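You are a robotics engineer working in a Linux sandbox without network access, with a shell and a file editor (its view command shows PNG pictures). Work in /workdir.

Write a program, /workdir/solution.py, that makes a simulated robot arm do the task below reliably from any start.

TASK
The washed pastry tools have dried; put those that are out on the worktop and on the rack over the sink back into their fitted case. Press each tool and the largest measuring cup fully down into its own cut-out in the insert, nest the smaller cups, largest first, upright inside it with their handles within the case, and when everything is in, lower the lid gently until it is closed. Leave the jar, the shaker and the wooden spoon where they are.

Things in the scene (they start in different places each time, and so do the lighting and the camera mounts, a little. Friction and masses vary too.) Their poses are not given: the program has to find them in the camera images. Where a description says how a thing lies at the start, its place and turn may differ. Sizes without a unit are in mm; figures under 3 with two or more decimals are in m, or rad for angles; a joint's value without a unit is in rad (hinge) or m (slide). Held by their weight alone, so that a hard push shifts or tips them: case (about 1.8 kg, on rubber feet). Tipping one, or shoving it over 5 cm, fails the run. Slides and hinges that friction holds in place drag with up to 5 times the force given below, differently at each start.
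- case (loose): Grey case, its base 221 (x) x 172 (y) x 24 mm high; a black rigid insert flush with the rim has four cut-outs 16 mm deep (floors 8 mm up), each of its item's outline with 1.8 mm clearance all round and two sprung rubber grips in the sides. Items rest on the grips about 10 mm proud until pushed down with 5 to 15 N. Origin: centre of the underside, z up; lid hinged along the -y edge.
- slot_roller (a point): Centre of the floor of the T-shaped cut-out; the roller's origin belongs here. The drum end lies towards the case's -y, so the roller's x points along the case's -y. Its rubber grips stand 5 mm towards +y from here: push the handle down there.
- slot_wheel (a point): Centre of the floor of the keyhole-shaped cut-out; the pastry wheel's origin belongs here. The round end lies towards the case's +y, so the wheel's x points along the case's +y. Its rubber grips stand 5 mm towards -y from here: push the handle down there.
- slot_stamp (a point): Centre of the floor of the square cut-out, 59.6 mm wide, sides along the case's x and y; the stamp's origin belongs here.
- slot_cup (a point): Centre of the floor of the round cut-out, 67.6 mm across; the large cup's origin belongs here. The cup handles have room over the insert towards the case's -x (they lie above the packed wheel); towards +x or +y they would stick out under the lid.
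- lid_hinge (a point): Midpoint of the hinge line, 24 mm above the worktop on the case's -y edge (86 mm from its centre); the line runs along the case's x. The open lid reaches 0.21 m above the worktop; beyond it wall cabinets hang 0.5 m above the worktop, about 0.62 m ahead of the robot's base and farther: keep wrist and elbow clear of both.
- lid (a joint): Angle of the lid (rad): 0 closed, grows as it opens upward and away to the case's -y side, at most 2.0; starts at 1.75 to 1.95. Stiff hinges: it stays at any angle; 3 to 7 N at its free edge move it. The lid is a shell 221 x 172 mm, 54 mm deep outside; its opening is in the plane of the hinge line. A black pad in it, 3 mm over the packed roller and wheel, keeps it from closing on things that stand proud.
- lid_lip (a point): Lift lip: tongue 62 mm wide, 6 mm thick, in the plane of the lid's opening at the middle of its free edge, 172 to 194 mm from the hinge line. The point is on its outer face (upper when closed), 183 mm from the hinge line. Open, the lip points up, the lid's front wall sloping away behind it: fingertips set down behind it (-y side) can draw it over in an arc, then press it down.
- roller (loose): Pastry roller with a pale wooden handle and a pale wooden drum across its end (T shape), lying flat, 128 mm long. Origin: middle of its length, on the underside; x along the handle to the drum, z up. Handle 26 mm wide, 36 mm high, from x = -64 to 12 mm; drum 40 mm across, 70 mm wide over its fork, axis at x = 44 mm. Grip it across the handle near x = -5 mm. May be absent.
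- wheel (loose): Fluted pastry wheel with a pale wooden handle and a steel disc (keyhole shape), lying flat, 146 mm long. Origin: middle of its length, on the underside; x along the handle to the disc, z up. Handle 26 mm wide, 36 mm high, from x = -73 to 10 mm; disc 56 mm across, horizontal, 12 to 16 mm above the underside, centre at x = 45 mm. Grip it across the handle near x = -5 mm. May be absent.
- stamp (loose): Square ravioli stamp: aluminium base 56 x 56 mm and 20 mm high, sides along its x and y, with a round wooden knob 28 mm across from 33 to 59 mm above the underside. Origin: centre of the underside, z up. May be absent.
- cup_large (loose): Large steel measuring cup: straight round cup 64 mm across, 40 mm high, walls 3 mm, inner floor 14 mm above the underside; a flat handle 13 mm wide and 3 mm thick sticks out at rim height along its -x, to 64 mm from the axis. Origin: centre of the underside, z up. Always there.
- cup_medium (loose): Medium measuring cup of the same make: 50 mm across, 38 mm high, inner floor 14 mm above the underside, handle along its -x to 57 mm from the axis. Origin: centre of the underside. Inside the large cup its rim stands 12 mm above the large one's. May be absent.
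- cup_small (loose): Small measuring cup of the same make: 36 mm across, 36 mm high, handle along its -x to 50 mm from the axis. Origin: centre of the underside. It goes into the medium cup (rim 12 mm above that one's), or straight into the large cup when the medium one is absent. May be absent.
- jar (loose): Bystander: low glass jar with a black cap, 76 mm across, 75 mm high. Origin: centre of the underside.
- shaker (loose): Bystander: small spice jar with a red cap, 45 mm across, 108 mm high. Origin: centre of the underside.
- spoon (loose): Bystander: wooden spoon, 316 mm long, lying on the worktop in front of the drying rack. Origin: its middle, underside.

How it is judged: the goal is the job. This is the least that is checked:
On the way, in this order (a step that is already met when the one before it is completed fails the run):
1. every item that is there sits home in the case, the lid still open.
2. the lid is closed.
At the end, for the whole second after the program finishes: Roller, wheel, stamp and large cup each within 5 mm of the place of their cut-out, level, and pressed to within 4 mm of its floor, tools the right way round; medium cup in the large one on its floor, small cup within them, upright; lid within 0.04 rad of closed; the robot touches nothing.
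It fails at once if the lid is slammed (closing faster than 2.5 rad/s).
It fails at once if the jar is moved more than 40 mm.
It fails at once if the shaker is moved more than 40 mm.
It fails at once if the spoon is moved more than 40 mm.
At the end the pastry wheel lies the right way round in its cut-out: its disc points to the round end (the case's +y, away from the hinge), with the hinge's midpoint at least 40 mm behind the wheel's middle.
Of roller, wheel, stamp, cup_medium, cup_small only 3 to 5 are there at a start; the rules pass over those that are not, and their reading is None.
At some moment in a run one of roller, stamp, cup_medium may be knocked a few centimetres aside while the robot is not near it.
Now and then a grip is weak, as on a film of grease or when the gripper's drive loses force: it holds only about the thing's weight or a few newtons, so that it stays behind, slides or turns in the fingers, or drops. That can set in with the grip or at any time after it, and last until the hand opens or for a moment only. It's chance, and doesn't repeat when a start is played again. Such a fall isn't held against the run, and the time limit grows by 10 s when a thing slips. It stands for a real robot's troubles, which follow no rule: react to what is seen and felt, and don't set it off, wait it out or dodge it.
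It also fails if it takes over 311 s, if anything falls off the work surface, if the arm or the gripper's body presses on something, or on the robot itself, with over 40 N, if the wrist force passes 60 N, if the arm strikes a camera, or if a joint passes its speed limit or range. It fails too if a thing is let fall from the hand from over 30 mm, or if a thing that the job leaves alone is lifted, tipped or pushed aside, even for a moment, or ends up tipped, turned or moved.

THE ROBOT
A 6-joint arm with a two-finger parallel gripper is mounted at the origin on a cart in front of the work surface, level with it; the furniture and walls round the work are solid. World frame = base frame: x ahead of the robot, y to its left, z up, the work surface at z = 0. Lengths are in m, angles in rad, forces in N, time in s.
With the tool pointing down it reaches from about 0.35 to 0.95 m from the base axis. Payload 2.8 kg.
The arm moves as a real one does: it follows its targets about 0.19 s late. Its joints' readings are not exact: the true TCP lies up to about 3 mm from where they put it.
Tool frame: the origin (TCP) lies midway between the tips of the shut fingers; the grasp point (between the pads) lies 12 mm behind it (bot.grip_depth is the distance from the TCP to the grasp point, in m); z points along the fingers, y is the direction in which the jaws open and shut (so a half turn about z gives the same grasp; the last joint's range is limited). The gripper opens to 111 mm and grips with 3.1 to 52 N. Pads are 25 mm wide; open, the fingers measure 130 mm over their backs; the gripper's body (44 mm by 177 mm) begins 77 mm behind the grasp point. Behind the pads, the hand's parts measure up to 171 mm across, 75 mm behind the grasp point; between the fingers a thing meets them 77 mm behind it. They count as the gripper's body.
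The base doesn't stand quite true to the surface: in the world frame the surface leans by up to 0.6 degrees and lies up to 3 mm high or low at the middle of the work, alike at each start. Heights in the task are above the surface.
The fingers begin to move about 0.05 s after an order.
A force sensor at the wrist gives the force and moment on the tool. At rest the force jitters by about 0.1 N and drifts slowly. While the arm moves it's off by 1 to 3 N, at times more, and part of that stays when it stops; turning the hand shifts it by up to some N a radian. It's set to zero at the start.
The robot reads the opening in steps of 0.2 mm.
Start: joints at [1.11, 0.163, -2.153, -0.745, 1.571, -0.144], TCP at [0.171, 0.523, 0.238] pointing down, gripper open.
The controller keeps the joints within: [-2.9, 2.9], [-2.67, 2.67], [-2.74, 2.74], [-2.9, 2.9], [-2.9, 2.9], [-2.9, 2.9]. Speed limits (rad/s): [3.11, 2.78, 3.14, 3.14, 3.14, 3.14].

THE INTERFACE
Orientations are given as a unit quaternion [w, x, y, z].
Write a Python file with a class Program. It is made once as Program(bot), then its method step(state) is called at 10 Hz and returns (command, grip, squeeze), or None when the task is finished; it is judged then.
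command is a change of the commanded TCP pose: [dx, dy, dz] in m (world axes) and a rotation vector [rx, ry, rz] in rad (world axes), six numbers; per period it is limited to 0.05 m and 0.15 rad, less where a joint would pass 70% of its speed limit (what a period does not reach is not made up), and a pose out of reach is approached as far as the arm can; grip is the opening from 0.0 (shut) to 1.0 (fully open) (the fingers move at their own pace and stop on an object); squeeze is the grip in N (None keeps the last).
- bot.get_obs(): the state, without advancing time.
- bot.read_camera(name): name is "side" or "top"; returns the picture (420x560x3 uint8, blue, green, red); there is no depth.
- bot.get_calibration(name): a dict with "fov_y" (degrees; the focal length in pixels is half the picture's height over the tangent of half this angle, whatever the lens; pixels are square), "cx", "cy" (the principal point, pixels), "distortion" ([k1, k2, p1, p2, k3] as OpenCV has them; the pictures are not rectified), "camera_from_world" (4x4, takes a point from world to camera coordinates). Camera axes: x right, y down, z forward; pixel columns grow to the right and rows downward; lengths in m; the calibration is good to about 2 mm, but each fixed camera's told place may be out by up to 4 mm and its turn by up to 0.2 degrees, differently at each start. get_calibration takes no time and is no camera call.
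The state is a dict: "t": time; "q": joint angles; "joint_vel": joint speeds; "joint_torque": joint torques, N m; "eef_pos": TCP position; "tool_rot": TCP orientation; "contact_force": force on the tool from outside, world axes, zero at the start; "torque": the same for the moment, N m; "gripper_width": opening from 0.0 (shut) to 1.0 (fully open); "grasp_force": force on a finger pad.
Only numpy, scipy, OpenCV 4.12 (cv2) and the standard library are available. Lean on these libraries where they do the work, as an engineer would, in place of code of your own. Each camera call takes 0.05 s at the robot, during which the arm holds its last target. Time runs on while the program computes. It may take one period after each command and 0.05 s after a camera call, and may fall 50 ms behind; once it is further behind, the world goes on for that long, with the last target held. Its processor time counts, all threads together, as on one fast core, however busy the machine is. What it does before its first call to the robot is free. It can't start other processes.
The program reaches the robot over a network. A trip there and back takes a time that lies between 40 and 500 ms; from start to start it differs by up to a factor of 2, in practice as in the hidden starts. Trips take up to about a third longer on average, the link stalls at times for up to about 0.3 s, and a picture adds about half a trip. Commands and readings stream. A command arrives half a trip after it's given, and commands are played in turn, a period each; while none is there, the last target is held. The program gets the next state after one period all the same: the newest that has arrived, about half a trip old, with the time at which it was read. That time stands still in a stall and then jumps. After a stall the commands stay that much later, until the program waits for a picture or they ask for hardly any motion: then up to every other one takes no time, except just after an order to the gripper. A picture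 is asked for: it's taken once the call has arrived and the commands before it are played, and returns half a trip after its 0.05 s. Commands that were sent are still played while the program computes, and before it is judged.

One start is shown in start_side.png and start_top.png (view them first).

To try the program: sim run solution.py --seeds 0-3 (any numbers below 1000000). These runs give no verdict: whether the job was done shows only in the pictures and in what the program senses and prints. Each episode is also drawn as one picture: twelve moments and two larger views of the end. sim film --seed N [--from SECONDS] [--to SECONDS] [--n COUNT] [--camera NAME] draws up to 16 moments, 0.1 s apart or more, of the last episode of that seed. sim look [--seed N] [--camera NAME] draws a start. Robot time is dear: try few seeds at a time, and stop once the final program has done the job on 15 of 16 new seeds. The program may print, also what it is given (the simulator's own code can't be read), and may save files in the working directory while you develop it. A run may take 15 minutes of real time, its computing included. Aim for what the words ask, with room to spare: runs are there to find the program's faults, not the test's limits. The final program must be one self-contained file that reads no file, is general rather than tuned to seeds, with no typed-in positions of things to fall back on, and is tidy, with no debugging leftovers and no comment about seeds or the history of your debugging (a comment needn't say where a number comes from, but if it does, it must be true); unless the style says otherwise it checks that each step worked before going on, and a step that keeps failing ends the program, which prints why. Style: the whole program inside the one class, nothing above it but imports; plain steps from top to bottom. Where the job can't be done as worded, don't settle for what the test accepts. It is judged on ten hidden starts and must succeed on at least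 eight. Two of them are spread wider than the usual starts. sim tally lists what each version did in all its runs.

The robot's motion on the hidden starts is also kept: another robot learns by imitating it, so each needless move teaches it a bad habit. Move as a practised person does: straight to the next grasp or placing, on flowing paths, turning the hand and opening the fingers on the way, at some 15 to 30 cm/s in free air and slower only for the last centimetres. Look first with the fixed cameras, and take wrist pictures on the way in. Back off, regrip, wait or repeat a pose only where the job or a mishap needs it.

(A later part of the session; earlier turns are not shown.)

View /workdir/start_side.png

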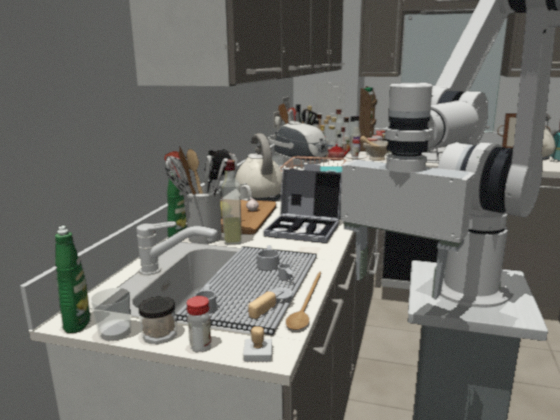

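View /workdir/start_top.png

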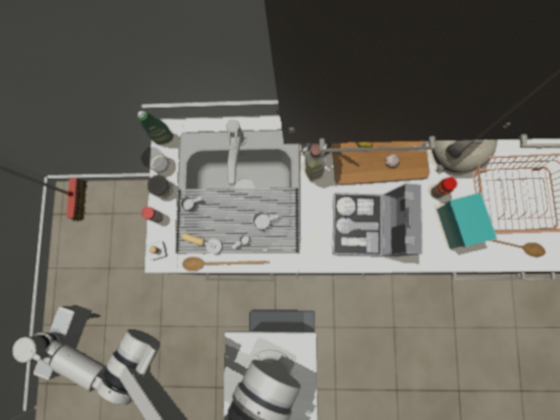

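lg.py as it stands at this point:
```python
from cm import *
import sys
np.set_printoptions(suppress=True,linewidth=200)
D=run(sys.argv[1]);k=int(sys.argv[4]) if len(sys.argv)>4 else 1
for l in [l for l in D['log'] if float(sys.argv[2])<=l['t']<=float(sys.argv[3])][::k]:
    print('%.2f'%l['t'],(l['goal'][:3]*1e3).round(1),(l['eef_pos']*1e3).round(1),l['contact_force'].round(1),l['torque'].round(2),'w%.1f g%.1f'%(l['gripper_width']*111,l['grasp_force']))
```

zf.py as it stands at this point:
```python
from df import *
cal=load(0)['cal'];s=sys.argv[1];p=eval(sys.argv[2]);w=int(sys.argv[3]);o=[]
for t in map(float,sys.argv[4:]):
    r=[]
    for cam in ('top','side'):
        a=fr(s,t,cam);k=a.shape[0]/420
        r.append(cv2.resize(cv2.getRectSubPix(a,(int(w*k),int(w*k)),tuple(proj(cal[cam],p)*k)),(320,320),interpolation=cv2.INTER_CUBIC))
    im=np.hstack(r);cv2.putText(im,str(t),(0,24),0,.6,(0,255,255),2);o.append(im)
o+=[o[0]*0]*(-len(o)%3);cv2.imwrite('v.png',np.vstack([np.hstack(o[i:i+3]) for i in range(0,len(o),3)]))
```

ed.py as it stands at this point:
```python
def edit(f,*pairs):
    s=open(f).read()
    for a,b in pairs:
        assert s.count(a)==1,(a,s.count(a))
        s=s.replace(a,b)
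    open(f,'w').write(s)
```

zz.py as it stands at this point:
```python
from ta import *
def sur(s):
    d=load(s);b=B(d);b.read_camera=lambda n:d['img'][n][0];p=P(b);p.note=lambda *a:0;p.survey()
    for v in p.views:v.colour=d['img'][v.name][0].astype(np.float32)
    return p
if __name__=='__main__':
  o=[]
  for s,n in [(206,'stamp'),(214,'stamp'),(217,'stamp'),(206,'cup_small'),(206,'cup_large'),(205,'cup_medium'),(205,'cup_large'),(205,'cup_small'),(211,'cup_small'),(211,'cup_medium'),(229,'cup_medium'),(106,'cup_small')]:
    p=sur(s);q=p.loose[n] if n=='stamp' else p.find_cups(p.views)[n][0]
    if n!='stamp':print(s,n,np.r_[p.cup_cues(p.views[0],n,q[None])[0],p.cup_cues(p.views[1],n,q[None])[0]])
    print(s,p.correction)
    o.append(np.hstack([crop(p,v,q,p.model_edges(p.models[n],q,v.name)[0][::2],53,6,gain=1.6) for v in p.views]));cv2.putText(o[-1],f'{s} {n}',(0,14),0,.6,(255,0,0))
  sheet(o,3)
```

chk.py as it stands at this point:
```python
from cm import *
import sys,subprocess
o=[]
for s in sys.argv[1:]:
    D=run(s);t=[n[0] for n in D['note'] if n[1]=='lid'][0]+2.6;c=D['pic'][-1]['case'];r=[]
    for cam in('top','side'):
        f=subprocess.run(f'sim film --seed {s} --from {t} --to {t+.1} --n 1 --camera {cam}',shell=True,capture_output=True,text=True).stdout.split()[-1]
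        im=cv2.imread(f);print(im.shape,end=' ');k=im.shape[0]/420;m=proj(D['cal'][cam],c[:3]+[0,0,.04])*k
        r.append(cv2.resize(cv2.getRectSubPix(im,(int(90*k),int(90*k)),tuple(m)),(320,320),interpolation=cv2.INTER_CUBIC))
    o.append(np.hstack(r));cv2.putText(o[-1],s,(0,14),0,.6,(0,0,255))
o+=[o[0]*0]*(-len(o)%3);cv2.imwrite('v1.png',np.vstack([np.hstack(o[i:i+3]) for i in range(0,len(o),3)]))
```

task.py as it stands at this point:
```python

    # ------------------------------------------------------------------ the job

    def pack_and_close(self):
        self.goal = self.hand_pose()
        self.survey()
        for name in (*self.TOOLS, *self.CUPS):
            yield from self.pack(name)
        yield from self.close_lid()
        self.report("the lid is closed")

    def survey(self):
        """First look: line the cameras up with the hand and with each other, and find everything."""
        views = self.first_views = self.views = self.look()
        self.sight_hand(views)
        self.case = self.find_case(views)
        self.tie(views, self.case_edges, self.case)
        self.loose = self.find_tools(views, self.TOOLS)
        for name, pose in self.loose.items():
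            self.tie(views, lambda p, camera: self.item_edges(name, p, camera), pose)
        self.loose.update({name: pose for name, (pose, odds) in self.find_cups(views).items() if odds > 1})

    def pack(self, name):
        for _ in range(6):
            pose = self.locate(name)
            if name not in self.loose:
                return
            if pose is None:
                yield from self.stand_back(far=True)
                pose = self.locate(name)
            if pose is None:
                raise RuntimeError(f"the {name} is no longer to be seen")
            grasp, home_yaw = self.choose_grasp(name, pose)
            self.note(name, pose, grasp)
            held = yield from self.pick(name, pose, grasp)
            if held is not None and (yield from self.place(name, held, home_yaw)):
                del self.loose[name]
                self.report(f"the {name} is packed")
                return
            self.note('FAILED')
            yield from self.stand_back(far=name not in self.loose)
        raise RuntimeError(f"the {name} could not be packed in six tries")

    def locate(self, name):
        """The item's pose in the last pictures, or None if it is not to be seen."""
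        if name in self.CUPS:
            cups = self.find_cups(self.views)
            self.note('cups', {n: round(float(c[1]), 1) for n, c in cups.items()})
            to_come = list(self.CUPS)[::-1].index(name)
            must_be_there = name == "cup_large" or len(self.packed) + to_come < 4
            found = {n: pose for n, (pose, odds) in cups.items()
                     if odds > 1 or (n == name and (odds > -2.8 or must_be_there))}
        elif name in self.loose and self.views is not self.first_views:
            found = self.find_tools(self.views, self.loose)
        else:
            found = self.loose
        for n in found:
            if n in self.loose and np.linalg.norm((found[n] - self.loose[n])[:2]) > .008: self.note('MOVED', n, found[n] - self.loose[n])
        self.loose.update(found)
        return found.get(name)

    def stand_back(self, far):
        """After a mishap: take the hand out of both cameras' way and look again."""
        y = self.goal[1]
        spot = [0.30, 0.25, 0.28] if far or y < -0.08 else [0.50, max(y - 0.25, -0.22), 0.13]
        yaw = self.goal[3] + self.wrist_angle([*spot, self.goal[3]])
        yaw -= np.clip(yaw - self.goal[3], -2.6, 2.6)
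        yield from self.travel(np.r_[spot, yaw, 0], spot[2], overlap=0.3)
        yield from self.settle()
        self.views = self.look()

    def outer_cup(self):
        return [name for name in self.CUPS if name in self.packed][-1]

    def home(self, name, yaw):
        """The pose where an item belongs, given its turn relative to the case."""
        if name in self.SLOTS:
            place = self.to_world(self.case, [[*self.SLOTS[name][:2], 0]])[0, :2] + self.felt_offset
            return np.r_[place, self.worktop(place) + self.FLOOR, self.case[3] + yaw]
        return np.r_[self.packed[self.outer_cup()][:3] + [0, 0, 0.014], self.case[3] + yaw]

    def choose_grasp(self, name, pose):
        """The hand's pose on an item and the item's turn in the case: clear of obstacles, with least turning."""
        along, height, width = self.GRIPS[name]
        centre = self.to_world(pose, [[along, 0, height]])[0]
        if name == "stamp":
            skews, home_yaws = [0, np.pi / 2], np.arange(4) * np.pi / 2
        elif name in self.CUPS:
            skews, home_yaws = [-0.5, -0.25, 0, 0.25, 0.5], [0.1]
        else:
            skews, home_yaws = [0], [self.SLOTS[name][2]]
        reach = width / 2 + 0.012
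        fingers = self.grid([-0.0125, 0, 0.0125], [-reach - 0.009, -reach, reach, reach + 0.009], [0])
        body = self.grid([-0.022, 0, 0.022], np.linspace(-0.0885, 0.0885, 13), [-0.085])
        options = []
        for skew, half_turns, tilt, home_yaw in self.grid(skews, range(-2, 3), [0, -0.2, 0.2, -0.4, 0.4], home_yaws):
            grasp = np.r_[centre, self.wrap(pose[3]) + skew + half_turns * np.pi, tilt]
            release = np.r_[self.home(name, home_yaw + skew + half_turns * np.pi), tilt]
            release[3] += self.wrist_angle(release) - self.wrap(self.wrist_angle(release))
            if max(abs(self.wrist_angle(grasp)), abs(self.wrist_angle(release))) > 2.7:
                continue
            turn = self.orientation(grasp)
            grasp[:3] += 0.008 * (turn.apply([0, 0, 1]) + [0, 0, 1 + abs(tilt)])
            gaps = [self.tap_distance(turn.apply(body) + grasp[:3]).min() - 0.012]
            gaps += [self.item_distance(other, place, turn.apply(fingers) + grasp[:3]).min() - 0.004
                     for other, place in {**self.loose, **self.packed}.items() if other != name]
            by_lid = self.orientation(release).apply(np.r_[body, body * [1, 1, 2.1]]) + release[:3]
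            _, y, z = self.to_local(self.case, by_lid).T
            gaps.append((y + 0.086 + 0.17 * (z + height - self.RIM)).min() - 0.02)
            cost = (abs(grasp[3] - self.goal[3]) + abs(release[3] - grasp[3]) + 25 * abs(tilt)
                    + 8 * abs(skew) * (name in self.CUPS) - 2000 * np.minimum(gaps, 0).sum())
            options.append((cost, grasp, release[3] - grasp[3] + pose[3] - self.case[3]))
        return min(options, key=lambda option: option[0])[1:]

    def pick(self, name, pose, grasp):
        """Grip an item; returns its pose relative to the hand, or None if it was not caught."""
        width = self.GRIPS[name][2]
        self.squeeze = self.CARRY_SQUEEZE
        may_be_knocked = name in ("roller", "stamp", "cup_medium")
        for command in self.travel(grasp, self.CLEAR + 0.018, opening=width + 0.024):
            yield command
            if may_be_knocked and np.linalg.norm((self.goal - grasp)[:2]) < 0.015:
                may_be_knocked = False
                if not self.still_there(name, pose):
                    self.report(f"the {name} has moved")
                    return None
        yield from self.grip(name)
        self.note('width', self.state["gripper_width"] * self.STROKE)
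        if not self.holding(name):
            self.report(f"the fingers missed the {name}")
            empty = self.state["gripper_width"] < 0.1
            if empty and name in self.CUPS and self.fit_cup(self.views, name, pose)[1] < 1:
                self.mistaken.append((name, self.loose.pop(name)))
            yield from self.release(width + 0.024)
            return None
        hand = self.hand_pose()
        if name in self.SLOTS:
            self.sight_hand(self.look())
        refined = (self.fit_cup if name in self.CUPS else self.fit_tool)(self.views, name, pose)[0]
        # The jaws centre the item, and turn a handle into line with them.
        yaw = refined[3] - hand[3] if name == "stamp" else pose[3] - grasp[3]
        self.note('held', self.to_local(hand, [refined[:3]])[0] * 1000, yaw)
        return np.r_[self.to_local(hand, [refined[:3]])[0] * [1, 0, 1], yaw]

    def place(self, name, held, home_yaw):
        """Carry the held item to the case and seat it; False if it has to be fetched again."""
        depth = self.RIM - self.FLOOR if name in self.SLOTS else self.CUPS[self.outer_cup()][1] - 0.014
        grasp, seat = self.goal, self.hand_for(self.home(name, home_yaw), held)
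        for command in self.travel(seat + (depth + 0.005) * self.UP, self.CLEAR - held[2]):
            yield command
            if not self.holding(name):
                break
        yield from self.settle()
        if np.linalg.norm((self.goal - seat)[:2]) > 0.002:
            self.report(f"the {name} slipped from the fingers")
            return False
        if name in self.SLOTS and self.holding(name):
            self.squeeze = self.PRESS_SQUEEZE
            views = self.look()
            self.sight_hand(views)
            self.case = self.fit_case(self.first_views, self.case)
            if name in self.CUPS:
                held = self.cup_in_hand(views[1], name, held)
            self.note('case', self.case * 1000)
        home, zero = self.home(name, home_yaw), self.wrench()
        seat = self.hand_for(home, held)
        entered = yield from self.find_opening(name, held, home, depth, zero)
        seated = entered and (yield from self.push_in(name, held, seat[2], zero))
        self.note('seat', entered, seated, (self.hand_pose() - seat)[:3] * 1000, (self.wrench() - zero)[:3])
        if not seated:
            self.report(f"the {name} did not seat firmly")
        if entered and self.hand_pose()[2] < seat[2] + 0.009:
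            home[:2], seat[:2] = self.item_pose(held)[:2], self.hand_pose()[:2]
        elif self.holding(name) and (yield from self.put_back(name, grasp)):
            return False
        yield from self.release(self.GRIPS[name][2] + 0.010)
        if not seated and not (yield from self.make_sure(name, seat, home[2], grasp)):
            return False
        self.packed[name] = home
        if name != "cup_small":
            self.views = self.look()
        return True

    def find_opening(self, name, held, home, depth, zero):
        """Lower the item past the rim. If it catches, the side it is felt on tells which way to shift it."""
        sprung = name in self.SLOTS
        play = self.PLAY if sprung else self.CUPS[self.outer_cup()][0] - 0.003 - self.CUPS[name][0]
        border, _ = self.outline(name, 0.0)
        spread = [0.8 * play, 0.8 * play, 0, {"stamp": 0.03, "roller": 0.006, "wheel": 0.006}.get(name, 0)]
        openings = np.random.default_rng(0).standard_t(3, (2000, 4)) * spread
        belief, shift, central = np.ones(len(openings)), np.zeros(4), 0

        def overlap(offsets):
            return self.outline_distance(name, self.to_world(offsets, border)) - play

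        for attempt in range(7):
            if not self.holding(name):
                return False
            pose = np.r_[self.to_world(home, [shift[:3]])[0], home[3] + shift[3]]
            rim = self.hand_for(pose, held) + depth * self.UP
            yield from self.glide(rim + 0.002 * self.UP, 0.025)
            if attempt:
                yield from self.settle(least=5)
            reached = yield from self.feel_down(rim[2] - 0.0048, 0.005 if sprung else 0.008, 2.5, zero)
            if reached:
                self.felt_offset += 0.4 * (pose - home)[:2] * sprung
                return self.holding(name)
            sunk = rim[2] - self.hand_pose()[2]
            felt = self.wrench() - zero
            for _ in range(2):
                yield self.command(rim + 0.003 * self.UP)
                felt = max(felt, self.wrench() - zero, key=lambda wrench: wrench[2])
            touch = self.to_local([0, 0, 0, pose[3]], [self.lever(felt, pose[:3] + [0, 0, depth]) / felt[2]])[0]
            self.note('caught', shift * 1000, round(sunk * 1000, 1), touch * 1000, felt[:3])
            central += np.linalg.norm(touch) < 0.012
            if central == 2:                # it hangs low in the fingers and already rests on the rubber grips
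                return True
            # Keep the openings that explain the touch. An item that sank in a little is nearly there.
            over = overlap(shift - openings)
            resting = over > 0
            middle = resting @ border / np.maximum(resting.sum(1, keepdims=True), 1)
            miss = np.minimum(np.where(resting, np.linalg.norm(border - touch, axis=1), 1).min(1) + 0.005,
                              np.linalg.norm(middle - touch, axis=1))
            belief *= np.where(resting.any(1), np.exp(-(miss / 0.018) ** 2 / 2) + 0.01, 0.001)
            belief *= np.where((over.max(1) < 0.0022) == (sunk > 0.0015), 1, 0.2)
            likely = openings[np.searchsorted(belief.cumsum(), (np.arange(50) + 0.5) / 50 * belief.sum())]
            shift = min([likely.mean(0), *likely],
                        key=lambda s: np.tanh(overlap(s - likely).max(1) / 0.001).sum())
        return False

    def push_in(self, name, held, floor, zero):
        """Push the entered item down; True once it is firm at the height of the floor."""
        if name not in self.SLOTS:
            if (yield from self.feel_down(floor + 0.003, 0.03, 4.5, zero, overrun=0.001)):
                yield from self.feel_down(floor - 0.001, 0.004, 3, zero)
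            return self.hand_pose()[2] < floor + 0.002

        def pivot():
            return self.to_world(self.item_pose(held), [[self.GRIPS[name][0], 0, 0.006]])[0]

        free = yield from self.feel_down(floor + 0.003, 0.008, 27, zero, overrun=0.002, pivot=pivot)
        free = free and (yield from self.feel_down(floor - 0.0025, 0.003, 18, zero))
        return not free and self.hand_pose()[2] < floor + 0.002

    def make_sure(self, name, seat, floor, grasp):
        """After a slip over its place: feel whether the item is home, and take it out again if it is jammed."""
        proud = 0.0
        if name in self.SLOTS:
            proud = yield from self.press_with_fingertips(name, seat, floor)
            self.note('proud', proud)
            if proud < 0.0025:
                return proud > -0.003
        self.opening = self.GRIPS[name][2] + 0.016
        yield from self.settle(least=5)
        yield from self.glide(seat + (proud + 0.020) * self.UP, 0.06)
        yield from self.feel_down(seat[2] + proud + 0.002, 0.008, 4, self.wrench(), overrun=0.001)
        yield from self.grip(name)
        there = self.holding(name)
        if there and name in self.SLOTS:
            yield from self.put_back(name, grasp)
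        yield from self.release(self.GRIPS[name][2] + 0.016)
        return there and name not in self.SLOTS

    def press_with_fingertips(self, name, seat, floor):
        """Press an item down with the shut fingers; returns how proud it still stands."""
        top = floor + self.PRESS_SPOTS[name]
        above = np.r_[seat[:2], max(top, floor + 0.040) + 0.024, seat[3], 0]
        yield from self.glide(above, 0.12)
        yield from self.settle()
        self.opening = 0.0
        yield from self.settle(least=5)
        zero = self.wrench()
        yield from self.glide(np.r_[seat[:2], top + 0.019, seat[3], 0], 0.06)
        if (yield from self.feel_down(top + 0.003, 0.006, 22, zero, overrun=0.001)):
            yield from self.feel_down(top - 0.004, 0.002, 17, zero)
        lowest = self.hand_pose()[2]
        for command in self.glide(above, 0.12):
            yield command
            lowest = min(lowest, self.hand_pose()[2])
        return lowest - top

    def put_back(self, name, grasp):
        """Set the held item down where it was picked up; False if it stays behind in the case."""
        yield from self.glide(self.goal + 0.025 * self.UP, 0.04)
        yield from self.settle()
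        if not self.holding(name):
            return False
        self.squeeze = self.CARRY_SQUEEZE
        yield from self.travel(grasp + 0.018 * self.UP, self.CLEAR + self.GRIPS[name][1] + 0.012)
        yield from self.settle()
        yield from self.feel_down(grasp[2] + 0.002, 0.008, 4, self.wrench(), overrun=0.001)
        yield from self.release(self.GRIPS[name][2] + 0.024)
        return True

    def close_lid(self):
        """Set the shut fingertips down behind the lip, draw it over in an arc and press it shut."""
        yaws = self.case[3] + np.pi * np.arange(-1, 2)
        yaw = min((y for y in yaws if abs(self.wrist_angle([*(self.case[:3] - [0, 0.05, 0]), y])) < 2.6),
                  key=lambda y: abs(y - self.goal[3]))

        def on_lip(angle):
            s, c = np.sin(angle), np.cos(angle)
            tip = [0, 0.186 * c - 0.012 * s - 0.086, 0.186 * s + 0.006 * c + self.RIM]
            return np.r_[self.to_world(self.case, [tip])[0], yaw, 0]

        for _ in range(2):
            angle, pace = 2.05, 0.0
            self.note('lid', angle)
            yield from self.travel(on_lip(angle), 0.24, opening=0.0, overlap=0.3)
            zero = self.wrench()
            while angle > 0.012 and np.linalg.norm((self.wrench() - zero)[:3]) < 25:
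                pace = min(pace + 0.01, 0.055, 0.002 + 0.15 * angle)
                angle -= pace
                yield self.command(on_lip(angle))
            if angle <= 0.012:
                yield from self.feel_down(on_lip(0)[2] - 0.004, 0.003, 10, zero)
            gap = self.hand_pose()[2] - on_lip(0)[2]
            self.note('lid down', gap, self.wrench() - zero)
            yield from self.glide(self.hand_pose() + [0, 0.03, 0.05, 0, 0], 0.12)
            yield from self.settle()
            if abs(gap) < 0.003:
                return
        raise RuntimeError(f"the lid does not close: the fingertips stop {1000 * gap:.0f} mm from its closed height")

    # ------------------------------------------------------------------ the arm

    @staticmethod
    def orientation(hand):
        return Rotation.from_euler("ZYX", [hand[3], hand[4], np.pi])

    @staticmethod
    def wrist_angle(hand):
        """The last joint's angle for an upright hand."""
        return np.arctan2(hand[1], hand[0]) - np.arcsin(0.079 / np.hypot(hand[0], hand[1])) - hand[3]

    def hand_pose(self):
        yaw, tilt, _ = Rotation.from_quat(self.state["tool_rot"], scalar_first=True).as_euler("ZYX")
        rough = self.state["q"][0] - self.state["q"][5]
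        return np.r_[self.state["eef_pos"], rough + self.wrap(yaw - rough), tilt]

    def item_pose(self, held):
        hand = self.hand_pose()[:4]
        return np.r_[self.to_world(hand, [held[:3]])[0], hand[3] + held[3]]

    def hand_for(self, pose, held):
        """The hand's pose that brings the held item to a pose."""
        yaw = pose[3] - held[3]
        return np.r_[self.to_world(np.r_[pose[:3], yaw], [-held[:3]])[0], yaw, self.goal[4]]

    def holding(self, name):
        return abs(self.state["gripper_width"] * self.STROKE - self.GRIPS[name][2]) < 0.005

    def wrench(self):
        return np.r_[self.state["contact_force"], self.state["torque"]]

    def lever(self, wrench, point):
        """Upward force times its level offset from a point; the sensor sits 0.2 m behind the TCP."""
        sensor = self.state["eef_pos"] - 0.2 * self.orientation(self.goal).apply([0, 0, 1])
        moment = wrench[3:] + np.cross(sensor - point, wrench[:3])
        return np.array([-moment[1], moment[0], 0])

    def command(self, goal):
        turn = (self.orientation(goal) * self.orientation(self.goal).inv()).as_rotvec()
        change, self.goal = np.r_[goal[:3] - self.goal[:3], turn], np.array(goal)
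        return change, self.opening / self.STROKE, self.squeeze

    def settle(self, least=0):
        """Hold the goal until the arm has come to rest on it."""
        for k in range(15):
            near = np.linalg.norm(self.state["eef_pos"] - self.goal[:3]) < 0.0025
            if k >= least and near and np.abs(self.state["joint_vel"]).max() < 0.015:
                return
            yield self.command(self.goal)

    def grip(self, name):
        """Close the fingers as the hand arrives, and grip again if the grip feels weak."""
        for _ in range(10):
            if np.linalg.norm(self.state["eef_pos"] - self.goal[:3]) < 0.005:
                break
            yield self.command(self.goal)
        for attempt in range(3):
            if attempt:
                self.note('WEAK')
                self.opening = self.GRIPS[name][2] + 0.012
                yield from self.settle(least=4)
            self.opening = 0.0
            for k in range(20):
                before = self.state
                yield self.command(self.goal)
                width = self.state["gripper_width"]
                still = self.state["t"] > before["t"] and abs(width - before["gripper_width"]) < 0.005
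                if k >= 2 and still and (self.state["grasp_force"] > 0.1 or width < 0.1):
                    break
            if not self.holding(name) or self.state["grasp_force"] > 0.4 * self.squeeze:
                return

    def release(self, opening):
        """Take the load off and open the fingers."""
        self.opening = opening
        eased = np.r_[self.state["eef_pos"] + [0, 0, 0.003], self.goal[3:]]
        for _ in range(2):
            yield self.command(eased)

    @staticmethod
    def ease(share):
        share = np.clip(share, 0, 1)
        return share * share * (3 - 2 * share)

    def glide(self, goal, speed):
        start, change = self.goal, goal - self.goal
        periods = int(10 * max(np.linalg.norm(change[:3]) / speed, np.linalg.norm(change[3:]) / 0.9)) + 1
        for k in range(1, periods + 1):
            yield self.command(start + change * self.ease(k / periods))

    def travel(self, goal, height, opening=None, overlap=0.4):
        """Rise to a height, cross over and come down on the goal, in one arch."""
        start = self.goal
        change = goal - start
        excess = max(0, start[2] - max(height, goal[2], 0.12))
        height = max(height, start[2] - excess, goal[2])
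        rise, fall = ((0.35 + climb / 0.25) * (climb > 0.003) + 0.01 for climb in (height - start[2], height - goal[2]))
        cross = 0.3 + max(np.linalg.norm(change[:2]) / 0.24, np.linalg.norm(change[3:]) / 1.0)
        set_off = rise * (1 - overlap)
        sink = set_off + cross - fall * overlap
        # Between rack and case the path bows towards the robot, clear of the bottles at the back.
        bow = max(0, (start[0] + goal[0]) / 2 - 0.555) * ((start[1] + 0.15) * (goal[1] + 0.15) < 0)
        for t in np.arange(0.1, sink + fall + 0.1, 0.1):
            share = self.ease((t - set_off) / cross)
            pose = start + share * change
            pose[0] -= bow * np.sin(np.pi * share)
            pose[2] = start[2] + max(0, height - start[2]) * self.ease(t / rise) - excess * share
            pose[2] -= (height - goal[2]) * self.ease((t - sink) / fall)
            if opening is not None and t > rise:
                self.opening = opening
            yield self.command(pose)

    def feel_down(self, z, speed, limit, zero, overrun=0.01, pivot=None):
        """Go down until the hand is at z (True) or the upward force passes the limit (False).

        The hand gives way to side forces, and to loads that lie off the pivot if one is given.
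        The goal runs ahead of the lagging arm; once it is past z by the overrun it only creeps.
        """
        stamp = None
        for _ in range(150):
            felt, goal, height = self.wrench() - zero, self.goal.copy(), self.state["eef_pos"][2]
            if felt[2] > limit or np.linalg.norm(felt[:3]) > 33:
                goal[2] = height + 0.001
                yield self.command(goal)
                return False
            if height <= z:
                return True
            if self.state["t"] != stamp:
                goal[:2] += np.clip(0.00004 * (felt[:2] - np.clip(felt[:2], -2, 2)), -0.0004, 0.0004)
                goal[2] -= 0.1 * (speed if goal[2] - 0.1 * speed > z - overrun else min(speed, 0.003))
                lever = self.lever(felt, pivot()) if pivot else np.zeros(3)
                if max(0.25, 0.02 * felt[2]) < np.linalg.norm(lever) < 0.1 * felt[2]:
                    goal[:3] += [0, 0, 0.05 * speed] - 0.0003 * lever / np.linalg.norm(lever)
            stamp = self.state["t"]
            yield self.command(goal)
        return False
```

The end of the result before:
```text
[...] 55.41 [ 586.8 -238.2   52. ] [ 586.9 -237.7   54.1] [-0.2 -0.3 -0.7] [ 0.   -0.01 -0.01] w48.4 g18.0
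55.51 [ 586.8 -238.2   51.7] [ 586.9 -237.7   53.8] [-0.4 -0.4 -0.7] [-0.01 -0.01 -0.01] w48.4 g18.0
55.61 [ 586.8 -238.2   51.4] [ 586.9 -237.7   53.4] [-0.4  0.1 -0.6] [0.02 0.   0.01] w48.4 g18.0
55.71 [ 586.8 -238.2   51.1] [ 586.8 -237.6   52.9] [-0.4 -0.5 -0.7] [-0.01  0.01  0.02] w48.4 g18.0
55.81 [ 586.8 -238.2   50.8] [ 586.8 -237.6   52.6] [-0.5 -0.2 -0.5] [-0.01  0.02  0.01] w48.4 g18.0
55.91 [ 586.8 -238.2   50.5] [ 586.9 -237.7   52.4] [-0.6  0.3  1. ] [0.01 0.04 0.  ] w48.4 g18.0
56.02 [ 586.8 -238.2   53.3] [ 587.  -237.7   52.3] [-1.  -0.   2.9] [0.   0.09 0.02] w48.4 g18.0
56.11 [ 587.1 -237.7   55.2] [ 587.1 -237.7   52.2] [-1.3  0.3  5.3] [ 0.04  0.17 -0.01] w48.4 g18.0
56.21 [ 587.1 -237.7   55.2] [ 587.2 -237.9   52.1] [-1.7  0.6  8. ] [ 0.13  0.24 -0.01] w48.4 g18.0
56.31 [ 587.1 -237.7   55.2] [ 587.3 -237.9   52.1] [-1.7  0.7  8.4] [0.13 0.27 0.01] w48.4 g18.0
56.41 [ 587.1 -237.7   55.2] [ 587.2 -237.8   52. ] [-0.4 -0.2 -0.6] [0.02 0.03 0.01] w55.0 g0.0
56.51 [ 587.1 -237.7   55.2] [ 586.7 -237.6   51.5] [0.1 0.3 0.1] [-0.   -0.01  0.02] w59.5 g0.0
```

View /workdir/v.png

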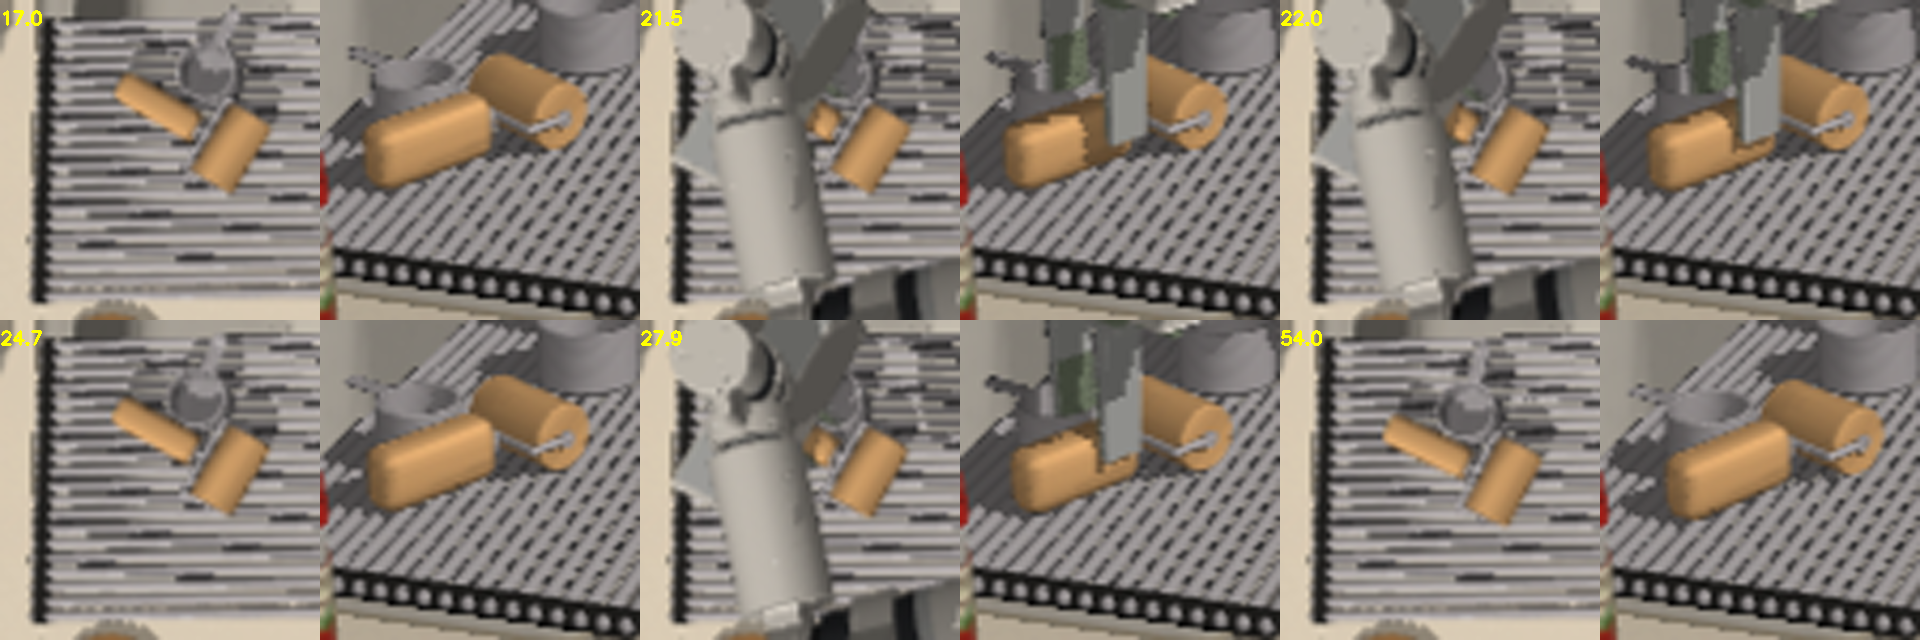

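```bash
cd /workdir && python3 lg.py 107 31.2 33 1; echo; python3 lg.py 107 66.4 68.2 1; python3 zf.py 107 [.46,-.365,.03] 60 23.5 25.5 27.5 35 52 62.5 70
```

View /workdir/v.png

```text
31.27 [ 426.8 -365.7   41.4] [ 427.2 -365.    42.7] [0.  0.5 0.4] [-0.03  0.01  0.04] w0.4 g0.0
31.38 [ 426.8 -365.7   41.2] [ 427.2 -365.1   42.5] [0.3 1.5 2. ] [0.21 0.03 0.05] w0.4 g0.9
31.48 [ 426.8 -365.7   41. ] [ 427.3 -365.1   42.5] [-0.   2.8  4.3] [0.53 0.05 0.02] w0.4 g1.9
31.57 [ 426.8 -365.6   40.8] [ 427.4 -365.1   42.4] [-0.1  4.4  6.7] [0.87 0.07 0.06] w0.4 g3.1
31.68 [ 426.8 -365.5   40.6] [ 427.5 -365.1   42.3] [0.1 4.5 7.3] [0.94 0.11 0.03] w0.4 g3.2
31.77 [ 426.8 -365.5   40.4] [ 427.4 -365.1   42. ] [0.1 3.1 6.9] [0.69 0.06 0.02] w0.4 g3.4
31.88 [ 426.8 -365.5   40.2] [ 427.5 -365.    41.9] [-0.2  4.3  6.6] [0.95 0.1  0.01] w0.4 g3.2
31.98 [ 426.8 -365.4   40. ] [ 427.5 -365.1   41.7] [-0.3  3.9  6.6] [0.82 0.14 0.03] w0.4 g3.1
32.08 [ 426.8 -365.3   39.8] [ 427.5 -365.    41.5] [-0.2  3.9  7. ] [0.85 0.12 0.02] w0.4 g3.4
32.18 [ 426.8 -365.3   39.6] [ 427.5 -365.    41.3] [-0.5  4.6  7.8] [0.96 0.15 0.04] w0.4 g3.7
32.27 [ 426.8 -365.2   39.4] [ 427.5 -365.    41.2] [-0.4  4.6  7.8] [0.96 0.15 0.02] w0.4 g3.8
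32.38 [ 426.8 -365.1   39.2] [ 427.5 -365.1   41.1] [-0.8  5.   8.2] [0.94 0.15 0.01] w0.4 g3.9
32.48 [ 426.8 -365.    39. ] [ 427.6 -365.1   40.9] [-1.4  4.7  8.6] [0.88 0.27 0.03] w0.4 g4.1
32.58 [ 426.8 -364.8   38.8] [ 427.6 -365.2   40.9] [-3.1  7.  12.5] [1.38 0.64 0.02] w0.4 g6.0
32.67 [ 426.7 -364.6   38.6] [ 427.7 -365.2   40.8] [-4.1  9.2 14.7] [1.81 0.89 0.  ] w0.4 g7.3
32.78 [ 426.7 -364.6   41.9] [ 427.8 -365.3   40.9] [-5.7 11.6 17.9] [2.29 1.16 0.03] w0.4 g8.9
32.88 [ 426.7 -364.9   49. ] [ 427.8 -365.4   40.8] [-4.9 10.1 17. ] [2.   1.04 0.02] w0.4 g8.3
32.98 [ 426.8 -365.4   62.4] [ 427.8 -365.5   40.8] [-5.9 10.8 18.1] [2.18 1.25 0.02] w0.4 g9.0

66.40 [ 483.2 -370.6   41. ] [ 483.6 -369.9   42.3] [ 0.6  0.8 -0. ] [-0.    0.01 -0.04] w0.4 g0.0
66.50 [ 483.2 -370.6   40.8] [ 483.6 -369.9   42.2] [0.5 0.7 0.2] [-0.01  0.02 -0.03] w0.4 g0.0
66.60 [ 483.2 -370.6   40.6] [ 483.6 -369.9   41.9] [ 0.1  0.7 -0.1] [-0.01  0.03 -0.05] w0.4 g0.0
66.70 [ 483.2 -370.6   40.4] [ 483.6 -369.9   41.7] [0.4 0.6 0.7] [-0.    0.01 -0.04] w0.4 g0.1
66.81 [ 483.2 -370.6   40.2] [ 483.7 -370.    41.7] [-0.2  1.9  2.7] [ 0.24  0.11 -0.04] w0.4 g1.2
66.91 [ 483.2 -370.6   40. ] [ 483.8 -370.    41.6] [-0.5  2.9  4.9] [ 0.53  0.14 -0.02] w0.4 g2.3
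67.00 [ 483.2 -370.5   39.8] [ 483.8 -370.    41.5] [-0.7  4.2  6.7] [ 0.8   0.17 -0.02] w0.4 g3.3
67.10 [ 483.2 -370.4   39.6] [ 484.  -370.1   41.5] [-0.2  5.5  7.8] [1.06 0.08 0.  ] w0.4 g3.8
67.20 [ 483.2 -370.3   39.4] [ 484.1 -370.1   41.4] [-0.9  6.1  9.4] [ 1.19  0.19 -0.01] w0.4 g4.7
67.30 [ 483.2 -370.    39.2] [ 484.1 -370.1   41.3] [-1.5  8.  11.7] [1.54 0.31 0.  ] w0.4 g5.8
67.40 [ 483.1 -369.8   39. ] [ 484.2 -370.1   41.3] [-1.8  8.2 12.5] [ 1.58  0.43 -0.01] w0.4 g6.2
67.50 [ 483.1 -369.5   38.8] [ 484.3 -370.2   41.3] [-2.9  8.4 14.1] [1.63 0.65 0.03] w0.4 g6.9
67.60 [ 483.  -369.3   38.6] [ 484.3 -370.2   41.2] [-3.   9.2 14.7] [1.82 0.67 0.03] w0.4 g7.1
67.70 [ 482.9 -369.    38.4] [ 484.4 -370.3   41.2] [-3.9  9.3 15.1] [1.85 0.81 0.05] w0.4 g7.5
67.80 [ 482.8 -368.6   38.2] [ 484.5 -370.4   41.2] [-4.8 11.2 16.9] [2.25 1.05 0.07] w0.4 g8.5
67.90 [ 482.7 -368.3   38. ] [ 484.5 -370.5   41.2] [-4.2 10.1 14.9] [1.91 0.94 0.04] w0.4 g7.6
68.00 [ 482.7 -368.3   42.2] [ 484.7 -370.6   41.2] [-5.8 12.2 17.7] [2.35 1.25 0.08] w0.4 g8.7
68.10 [ 482.8 -368.9   49.3] [ 484.7 -370.6   41.2] [-6.6 13.3 18.1] [2.63 1.4  0.06] w0.4 g8.9
```

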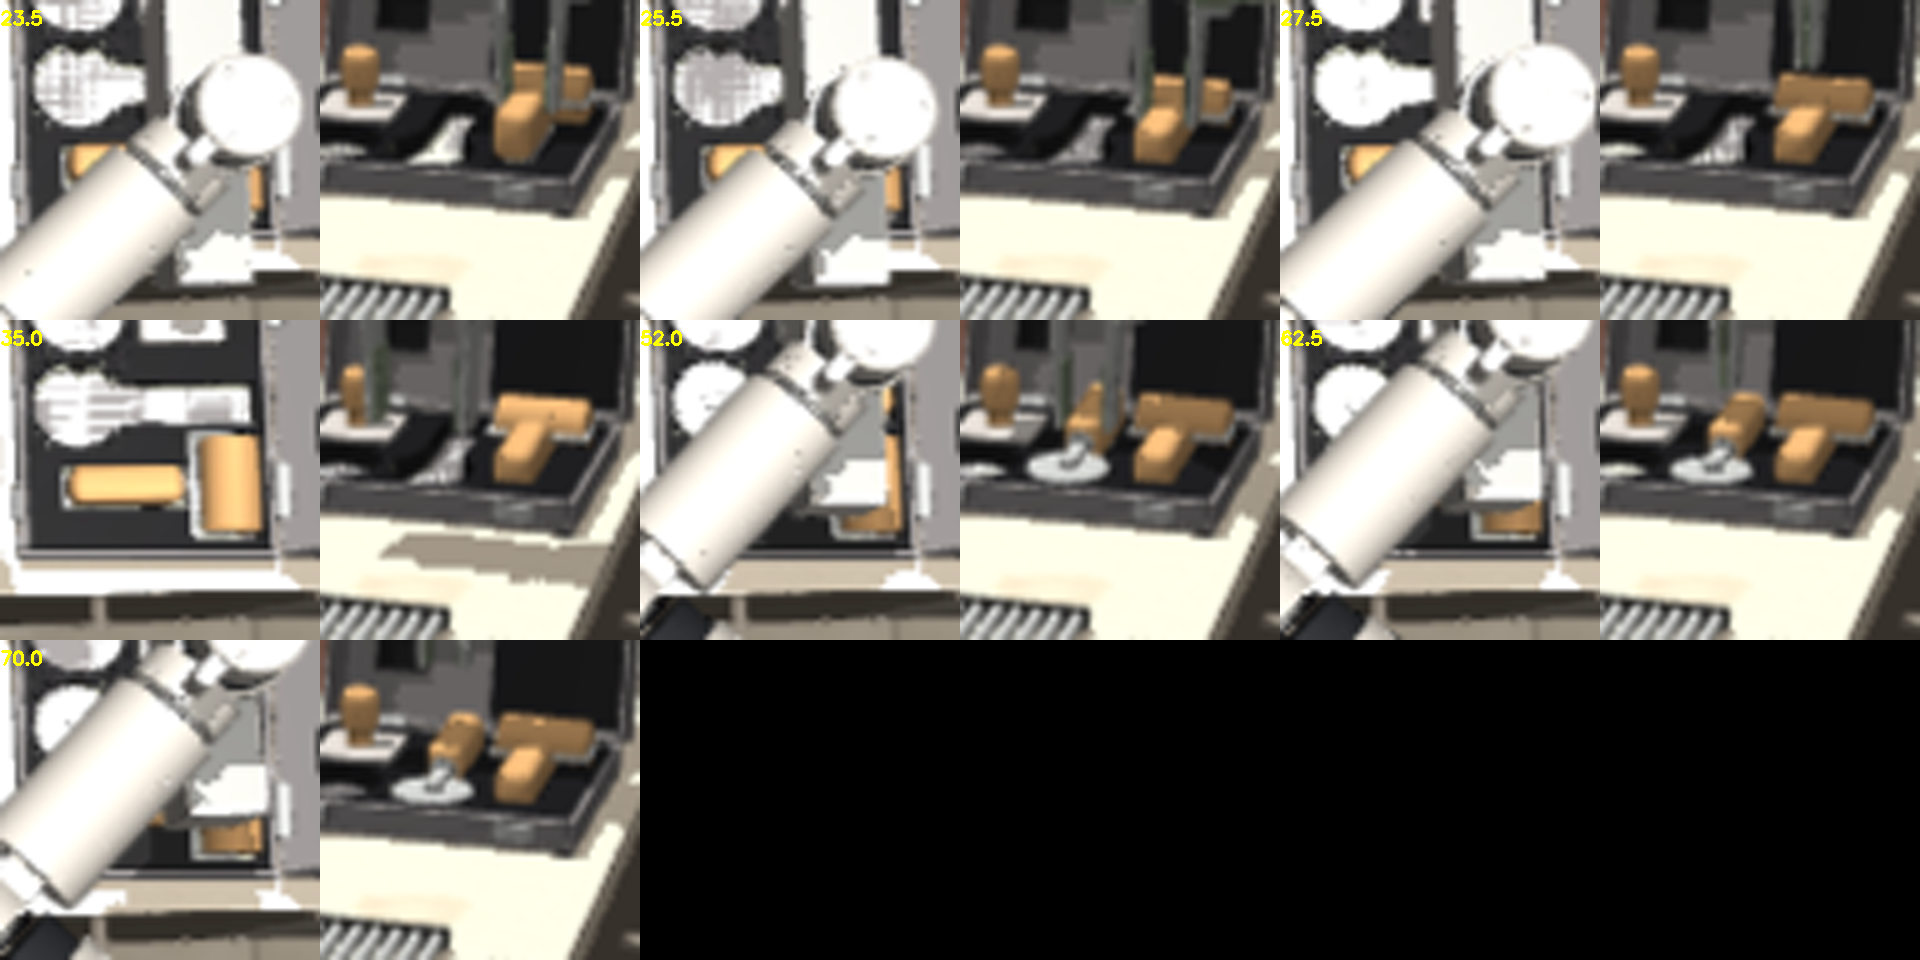

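```bash
cd /workdir && python3 - <<'E'
from ed import edit
s=open('task.py').read()
a=s.index('        if name in self.CUPS:\n            cups = self.find_cups');b=s.index('        for n in found:')
s=s[:a]+'''        found = dict(self.loose)
        if name in self.CUPS:
            cups = self.find_cups(self.views)
            self.note('cups', {n: round(float(c[1]), 1) for n, c in cups.items()})
            to_come = list(self.CUPS)[::-1].index(name)
            must_be_there = name == "cup_large" or len(self.packed) + to_come < 4
            found = {n: pose for n, (pose, odds) in cups.items()
                     if odds > 1 or (n == name and (odds > -2.8 or must_be_there))}
        elif name in self.loose and self.views is not self.first_views:
            found = self.find_tools(self.views, self.loose)
            found.update({n: pose for n, (pose, odds) in self.find_cups(self.views).items()
                          if odds > 1 and n in self.loose})
'''+s[b:]
open('task.py','w').write(s)
edit('task.py',
("""        centre = self.to_world(pose, [[along, 0, height]])[0]
        if name == "stamp":
            skews, home_yaws = [0, np.pi / 2], np.arange(4) * np.pi / 2
        elif name in self.CUPS:
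            skews, home_yaws = [-0.5, -0.25, 0, 0.25, 0.5], [0.1]
        else:
            skews, home_yaws = [0], [self.SLOTS[name][2]]
""","""        if name == "stamp":
            spots, skews, home_yaws = [along], [0, np.pi / 2], np.arange(4) * np.pi / 2
        elif name in self.CUPS:     # the wider the cup, the nearer to its handle a finger may come
            spots, skews, home_yaws = [along], np.linspace(-14, 14, 7) * width, [0.1]
        else:
            spots, skews, home_yaws = [along, -0.028, -0.05], [0], [self.SLOTS[name][2]]
"""),
("""        for skew, half_turns, tilt, home_yaw in self.grid(skews, range(-2, 3), [0, -0.2, 0.2, -0.4, 0.4], home_yaws):
""","""        tilts = [0, -0.2, 0.2, -0.4, 0.4]
        for spot, skew, half_turns, tilt, home_yaw in self.grid(spots, skews, range(-2, 3), tilts, home_yaws):
            centre = self.to_world(pose, [[spot, 0, height]])[0]
"""),
("""+ 25 * abs(tilt)
""","""+ 25 * abs(tilt) + 200 * (along - spot)
"""),
("""        seated = entered and (yield from self.push_in(name, held, seat[2], zero))
""","""        # A tool held by the end of its handle would pivot; it is let go and pressed with the fingertips.
        by_end = self.to_local(home, [seat[:3]])[0, 0] < -0.017
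        seated = entered and not by_end and (yield from self.push_in(name, held, seat[2], zero))
"""),
("did not seat firmly","is not yet firmly seated"),
("""        if entered and self.hand_pose()[2] < seat[2] + 0.009:
            home[:2], seat[:2] = self.item_pose(held)[:2], self.hand_pose()[:2]
""","""        if entered and (by_end or self.hand_pose()[2] < seat[2] + 0.009):
            home[:2] = self.item_pose(held)[:2]
"""),
("""        if not seated and not (yield""","""        seat[:2] = self.to_world(home, [[self.GRIPS[name][0], 0, 0]])[0, :2]
        if not seated and not (yield"""),
("""            return self.hand_pose()[2] < floor + 0.002

""","""            return self.hand_pose()[2] < floor + 0.004

"""),
("""        free = free and (yield from self.feel_down(floor - 0.0025""","""        free = free and (yield from self.feel_down(floor + 0.001, 0.003, 26, zero))
        free = free and (yield from self.feel_down(floor - 0.0025"""),
("After a slip over its place: feel whether the item is home, and take it out again if it is jammed.","Feel whether a released item is home, press it if it is proud, and take it out if it is jammed."),
("""        yield from self.glide(above, 0.12)
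        yield from self.settle()
        self.opening = 0.0""","""        yield from self.travel(above, above[2])
        yield from self.settle()
        self.opening = 0.0"""),
("        stamp = None\n","        start, last_reading = self.goal[:2], None\n"),
("""!= stamp:
""","""!= last_reading:
"""),
("""                goal[2] -= 0.1 * (speed if""","""                descent = 0.1 * (speed if"""),
("""                    goal[:3] += [0, 0, 0.05 * speed] - 0.0003 * lever / np.linalg.norm(lever)
            stamp = self""","""                    goal[:3] -= 0.0003 * lever / np.linalg.norm(lever)
                    descent /= 2
                goal[:3] = *np.clip(goal[:2], start - 0.004, start + 0.004), goal[2] - descent
            last_reading = self"""))
E
python3 - <<'E'
from zz import *
from multiprocessing import Pool
def job(s):
    p=sur(s);p.goal=p.hand_pose();o=[]
    for n in (*p.TOOLS,*p.CUPS):
        if n in p.loose:
            q=p.loose[n];t=time.time();g,y=p.choose_grasp(n,q);t=time.time()-t;x=p.to_local(q,[g[:3]])[0,0];sk=p.wrap(2*(g[3]-q[3]))/2
            if x<-.015 or g[4] or (n in p.CUPS and abs(sk)>.4) or t>.15:o.append((s,n,round(x*1e3),round(sk,2),g[4],round(t,2)))
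            p.packed[n]=p.home(n,y);del p.loose[n];p.goal=np.r_[p.packed[n][:3],p.packed[n][3]+g[3]-q[3],0]
    return o
with Pool(4) as pl:
    for r in sum(pl.map(job,[*range(32),*range(200,230)]),[]):print(*r)
E
cp devtail.py devtail0.py
# dev-only: force the end grip to exercise it
cat head.py task.py vision.py devtail.py | sed 's/\[along, -0.028, -0.05\]/[-0.05 if name == "roller" else -0.028]/' > dev.py; sim run dev.py --seeds 205 | grep -v 'width\| case \|lid 2'; mv data/r_* data/run205.pkl; python3 chk.py 205 104 229
```

View /workdir/v1.png

```text
4 cup_small 0 0.5 0.0 0.02
13 cup_large 0 0.6 0.0 0.03
16 cup_medium 0 0.47 0.0 0.02
20 cup_small 0 -0.5 0.0 0.02
21 cup_small 0 0.5 0.0 0.02
23 cup_medium 0 0.47 0.0 0.01
29 cup_small -1 0.5 -0.2 0.02
201 cup_large 0 -0.6 0.0 0.02
202 cup_small 2 -0.17 -0.2 0.02
207 cup_large 0 0.9 0.0 0.02
213 cup_small -2 0.34 -0.2 0.01
217 roller -48 0.0 0.2 0.01
221 cup_large 0 0.6 0.0 0.02
226 cup_small 2 0.0 0.2 0.02
229 cup_small -3 0.34 -0.4 0.02
seed 205: ran (104.46 s, 4.95 s of it while the program computed)
  peaks (forces smoothed over 0.04 s; joint_speed as a share of its limit): {'wrist_N': 27.39, 'joint_speed': 0.48}
  printed:
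    0.3 knob 1.0 0.0
    0.3 stamp [ 0.451  0.401 -0.002  1.265] [0.451 0.401 0.032 1.265 0.   ]
    3.0 still 1.0001571 1.0001501
    5.0 held [ -3.927   1.033 -36.288] 0.004414854877069496
    11.9 caught [0. 0. 0. 0.] 3.1 [ -0.89  -14.536   0.   ] [-2.206  1.157  8.979]
    16.8 seat True True [-1.102  1.084  0.007] [-3.131  6.866 21.312]
    17 s: the stamp is packed
    17.4 MOVED roller [ 0.035 -0.041  0.     0.204]
    17.4 roller [0.569 0.211 0.015 4.17 ] [0.595 0.254 0.035 1.029 0.   ]
    21.0 still 0.9855044 0.98537594
    22.9 held [-50.689   0.167 -21.242] 3.141592653589793
    29.1 seat True False [ 0.122  0.243 10.878] [ 0.172 -0.128  0.306]
    29 s: the roller is not yet firmly seated
    37.1 proud -0.00040279542868276036
    38 s: the roller is packed
    37.6 wheel [ 0.508 -0.018  0.014  5.264] [0.493 0.005 0.034 2.123 0.   ]
    41.5 held [-27.744   1.126 -21.914] 3.141592653589793
    49.4 seat True False [-0.16   0.108 10.878] [-0.295  0.436  0.147]
    49 s: the wheel is not yet firmly seated
    56.5 proud -0.0004385870075657855
    57 s: the wheel is packed
    56.9 cups {'cup_medium': 4.3, 'cup_large': 1.2, 'cup_small': -2.8}
    56.9 cup_large [0.548 0.057 0.014 1.708] [ 0.548  0.057  0.036 -1.135  0.   ]
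    61.1 held [  0.049  -0.97  -23.747] 2.8429259869231265
    65.0 slide [-0.25]
    69.5 seat True True [ 0.291  0.141 -0.153] [-10.809   4.003  20.639]
    70 s: the cup_large is packed
    70.0 cups {'cup_medium': 4.8, 'cup_small': -2.5}
    70.0 cup_medium [0.608 0.188 0.015 2.708] [ 0.608  0.188  0.043 -0.2    0.   ]
    73.5 still -0.012623068765153178
    75.1 held [ -0.343  -0.553 -29.165] 2.9082593202564597
    82.7 seat True True [ 0.261  0.26  -0.308] [-1.765  1.568  9.782]
    83 s: the cup_medium is packed
    83.2 cups {'cup_small': -1.3}
    83.2 cup_small [ 0.576 -0.027  0.014 -1.142] [ 0.576 -0.027  0.041 -1.142  0.   ]
    87.0 held [ -0.256  -0.91  -28.903] 0.0
    92.9 seat True True [ 0.533  0.207 -0.015] [-1.746  0.252  6.844]
    93 s: the cup_small is packed
    101.9 lid down -4.8299465439577416e-05 [-9.936  6.19  18.553  1.372  2.089  0.013]
    103 s: the lid is closed
seed 205 drawn, picture: /workdir/pics/film_110_205.png
1 run
(450, 1200, 3) (450, 1200, 3) (450, 1200, 3) (450, 1200, 3) (450, 1200, 3) (450, 1200, 3)
```

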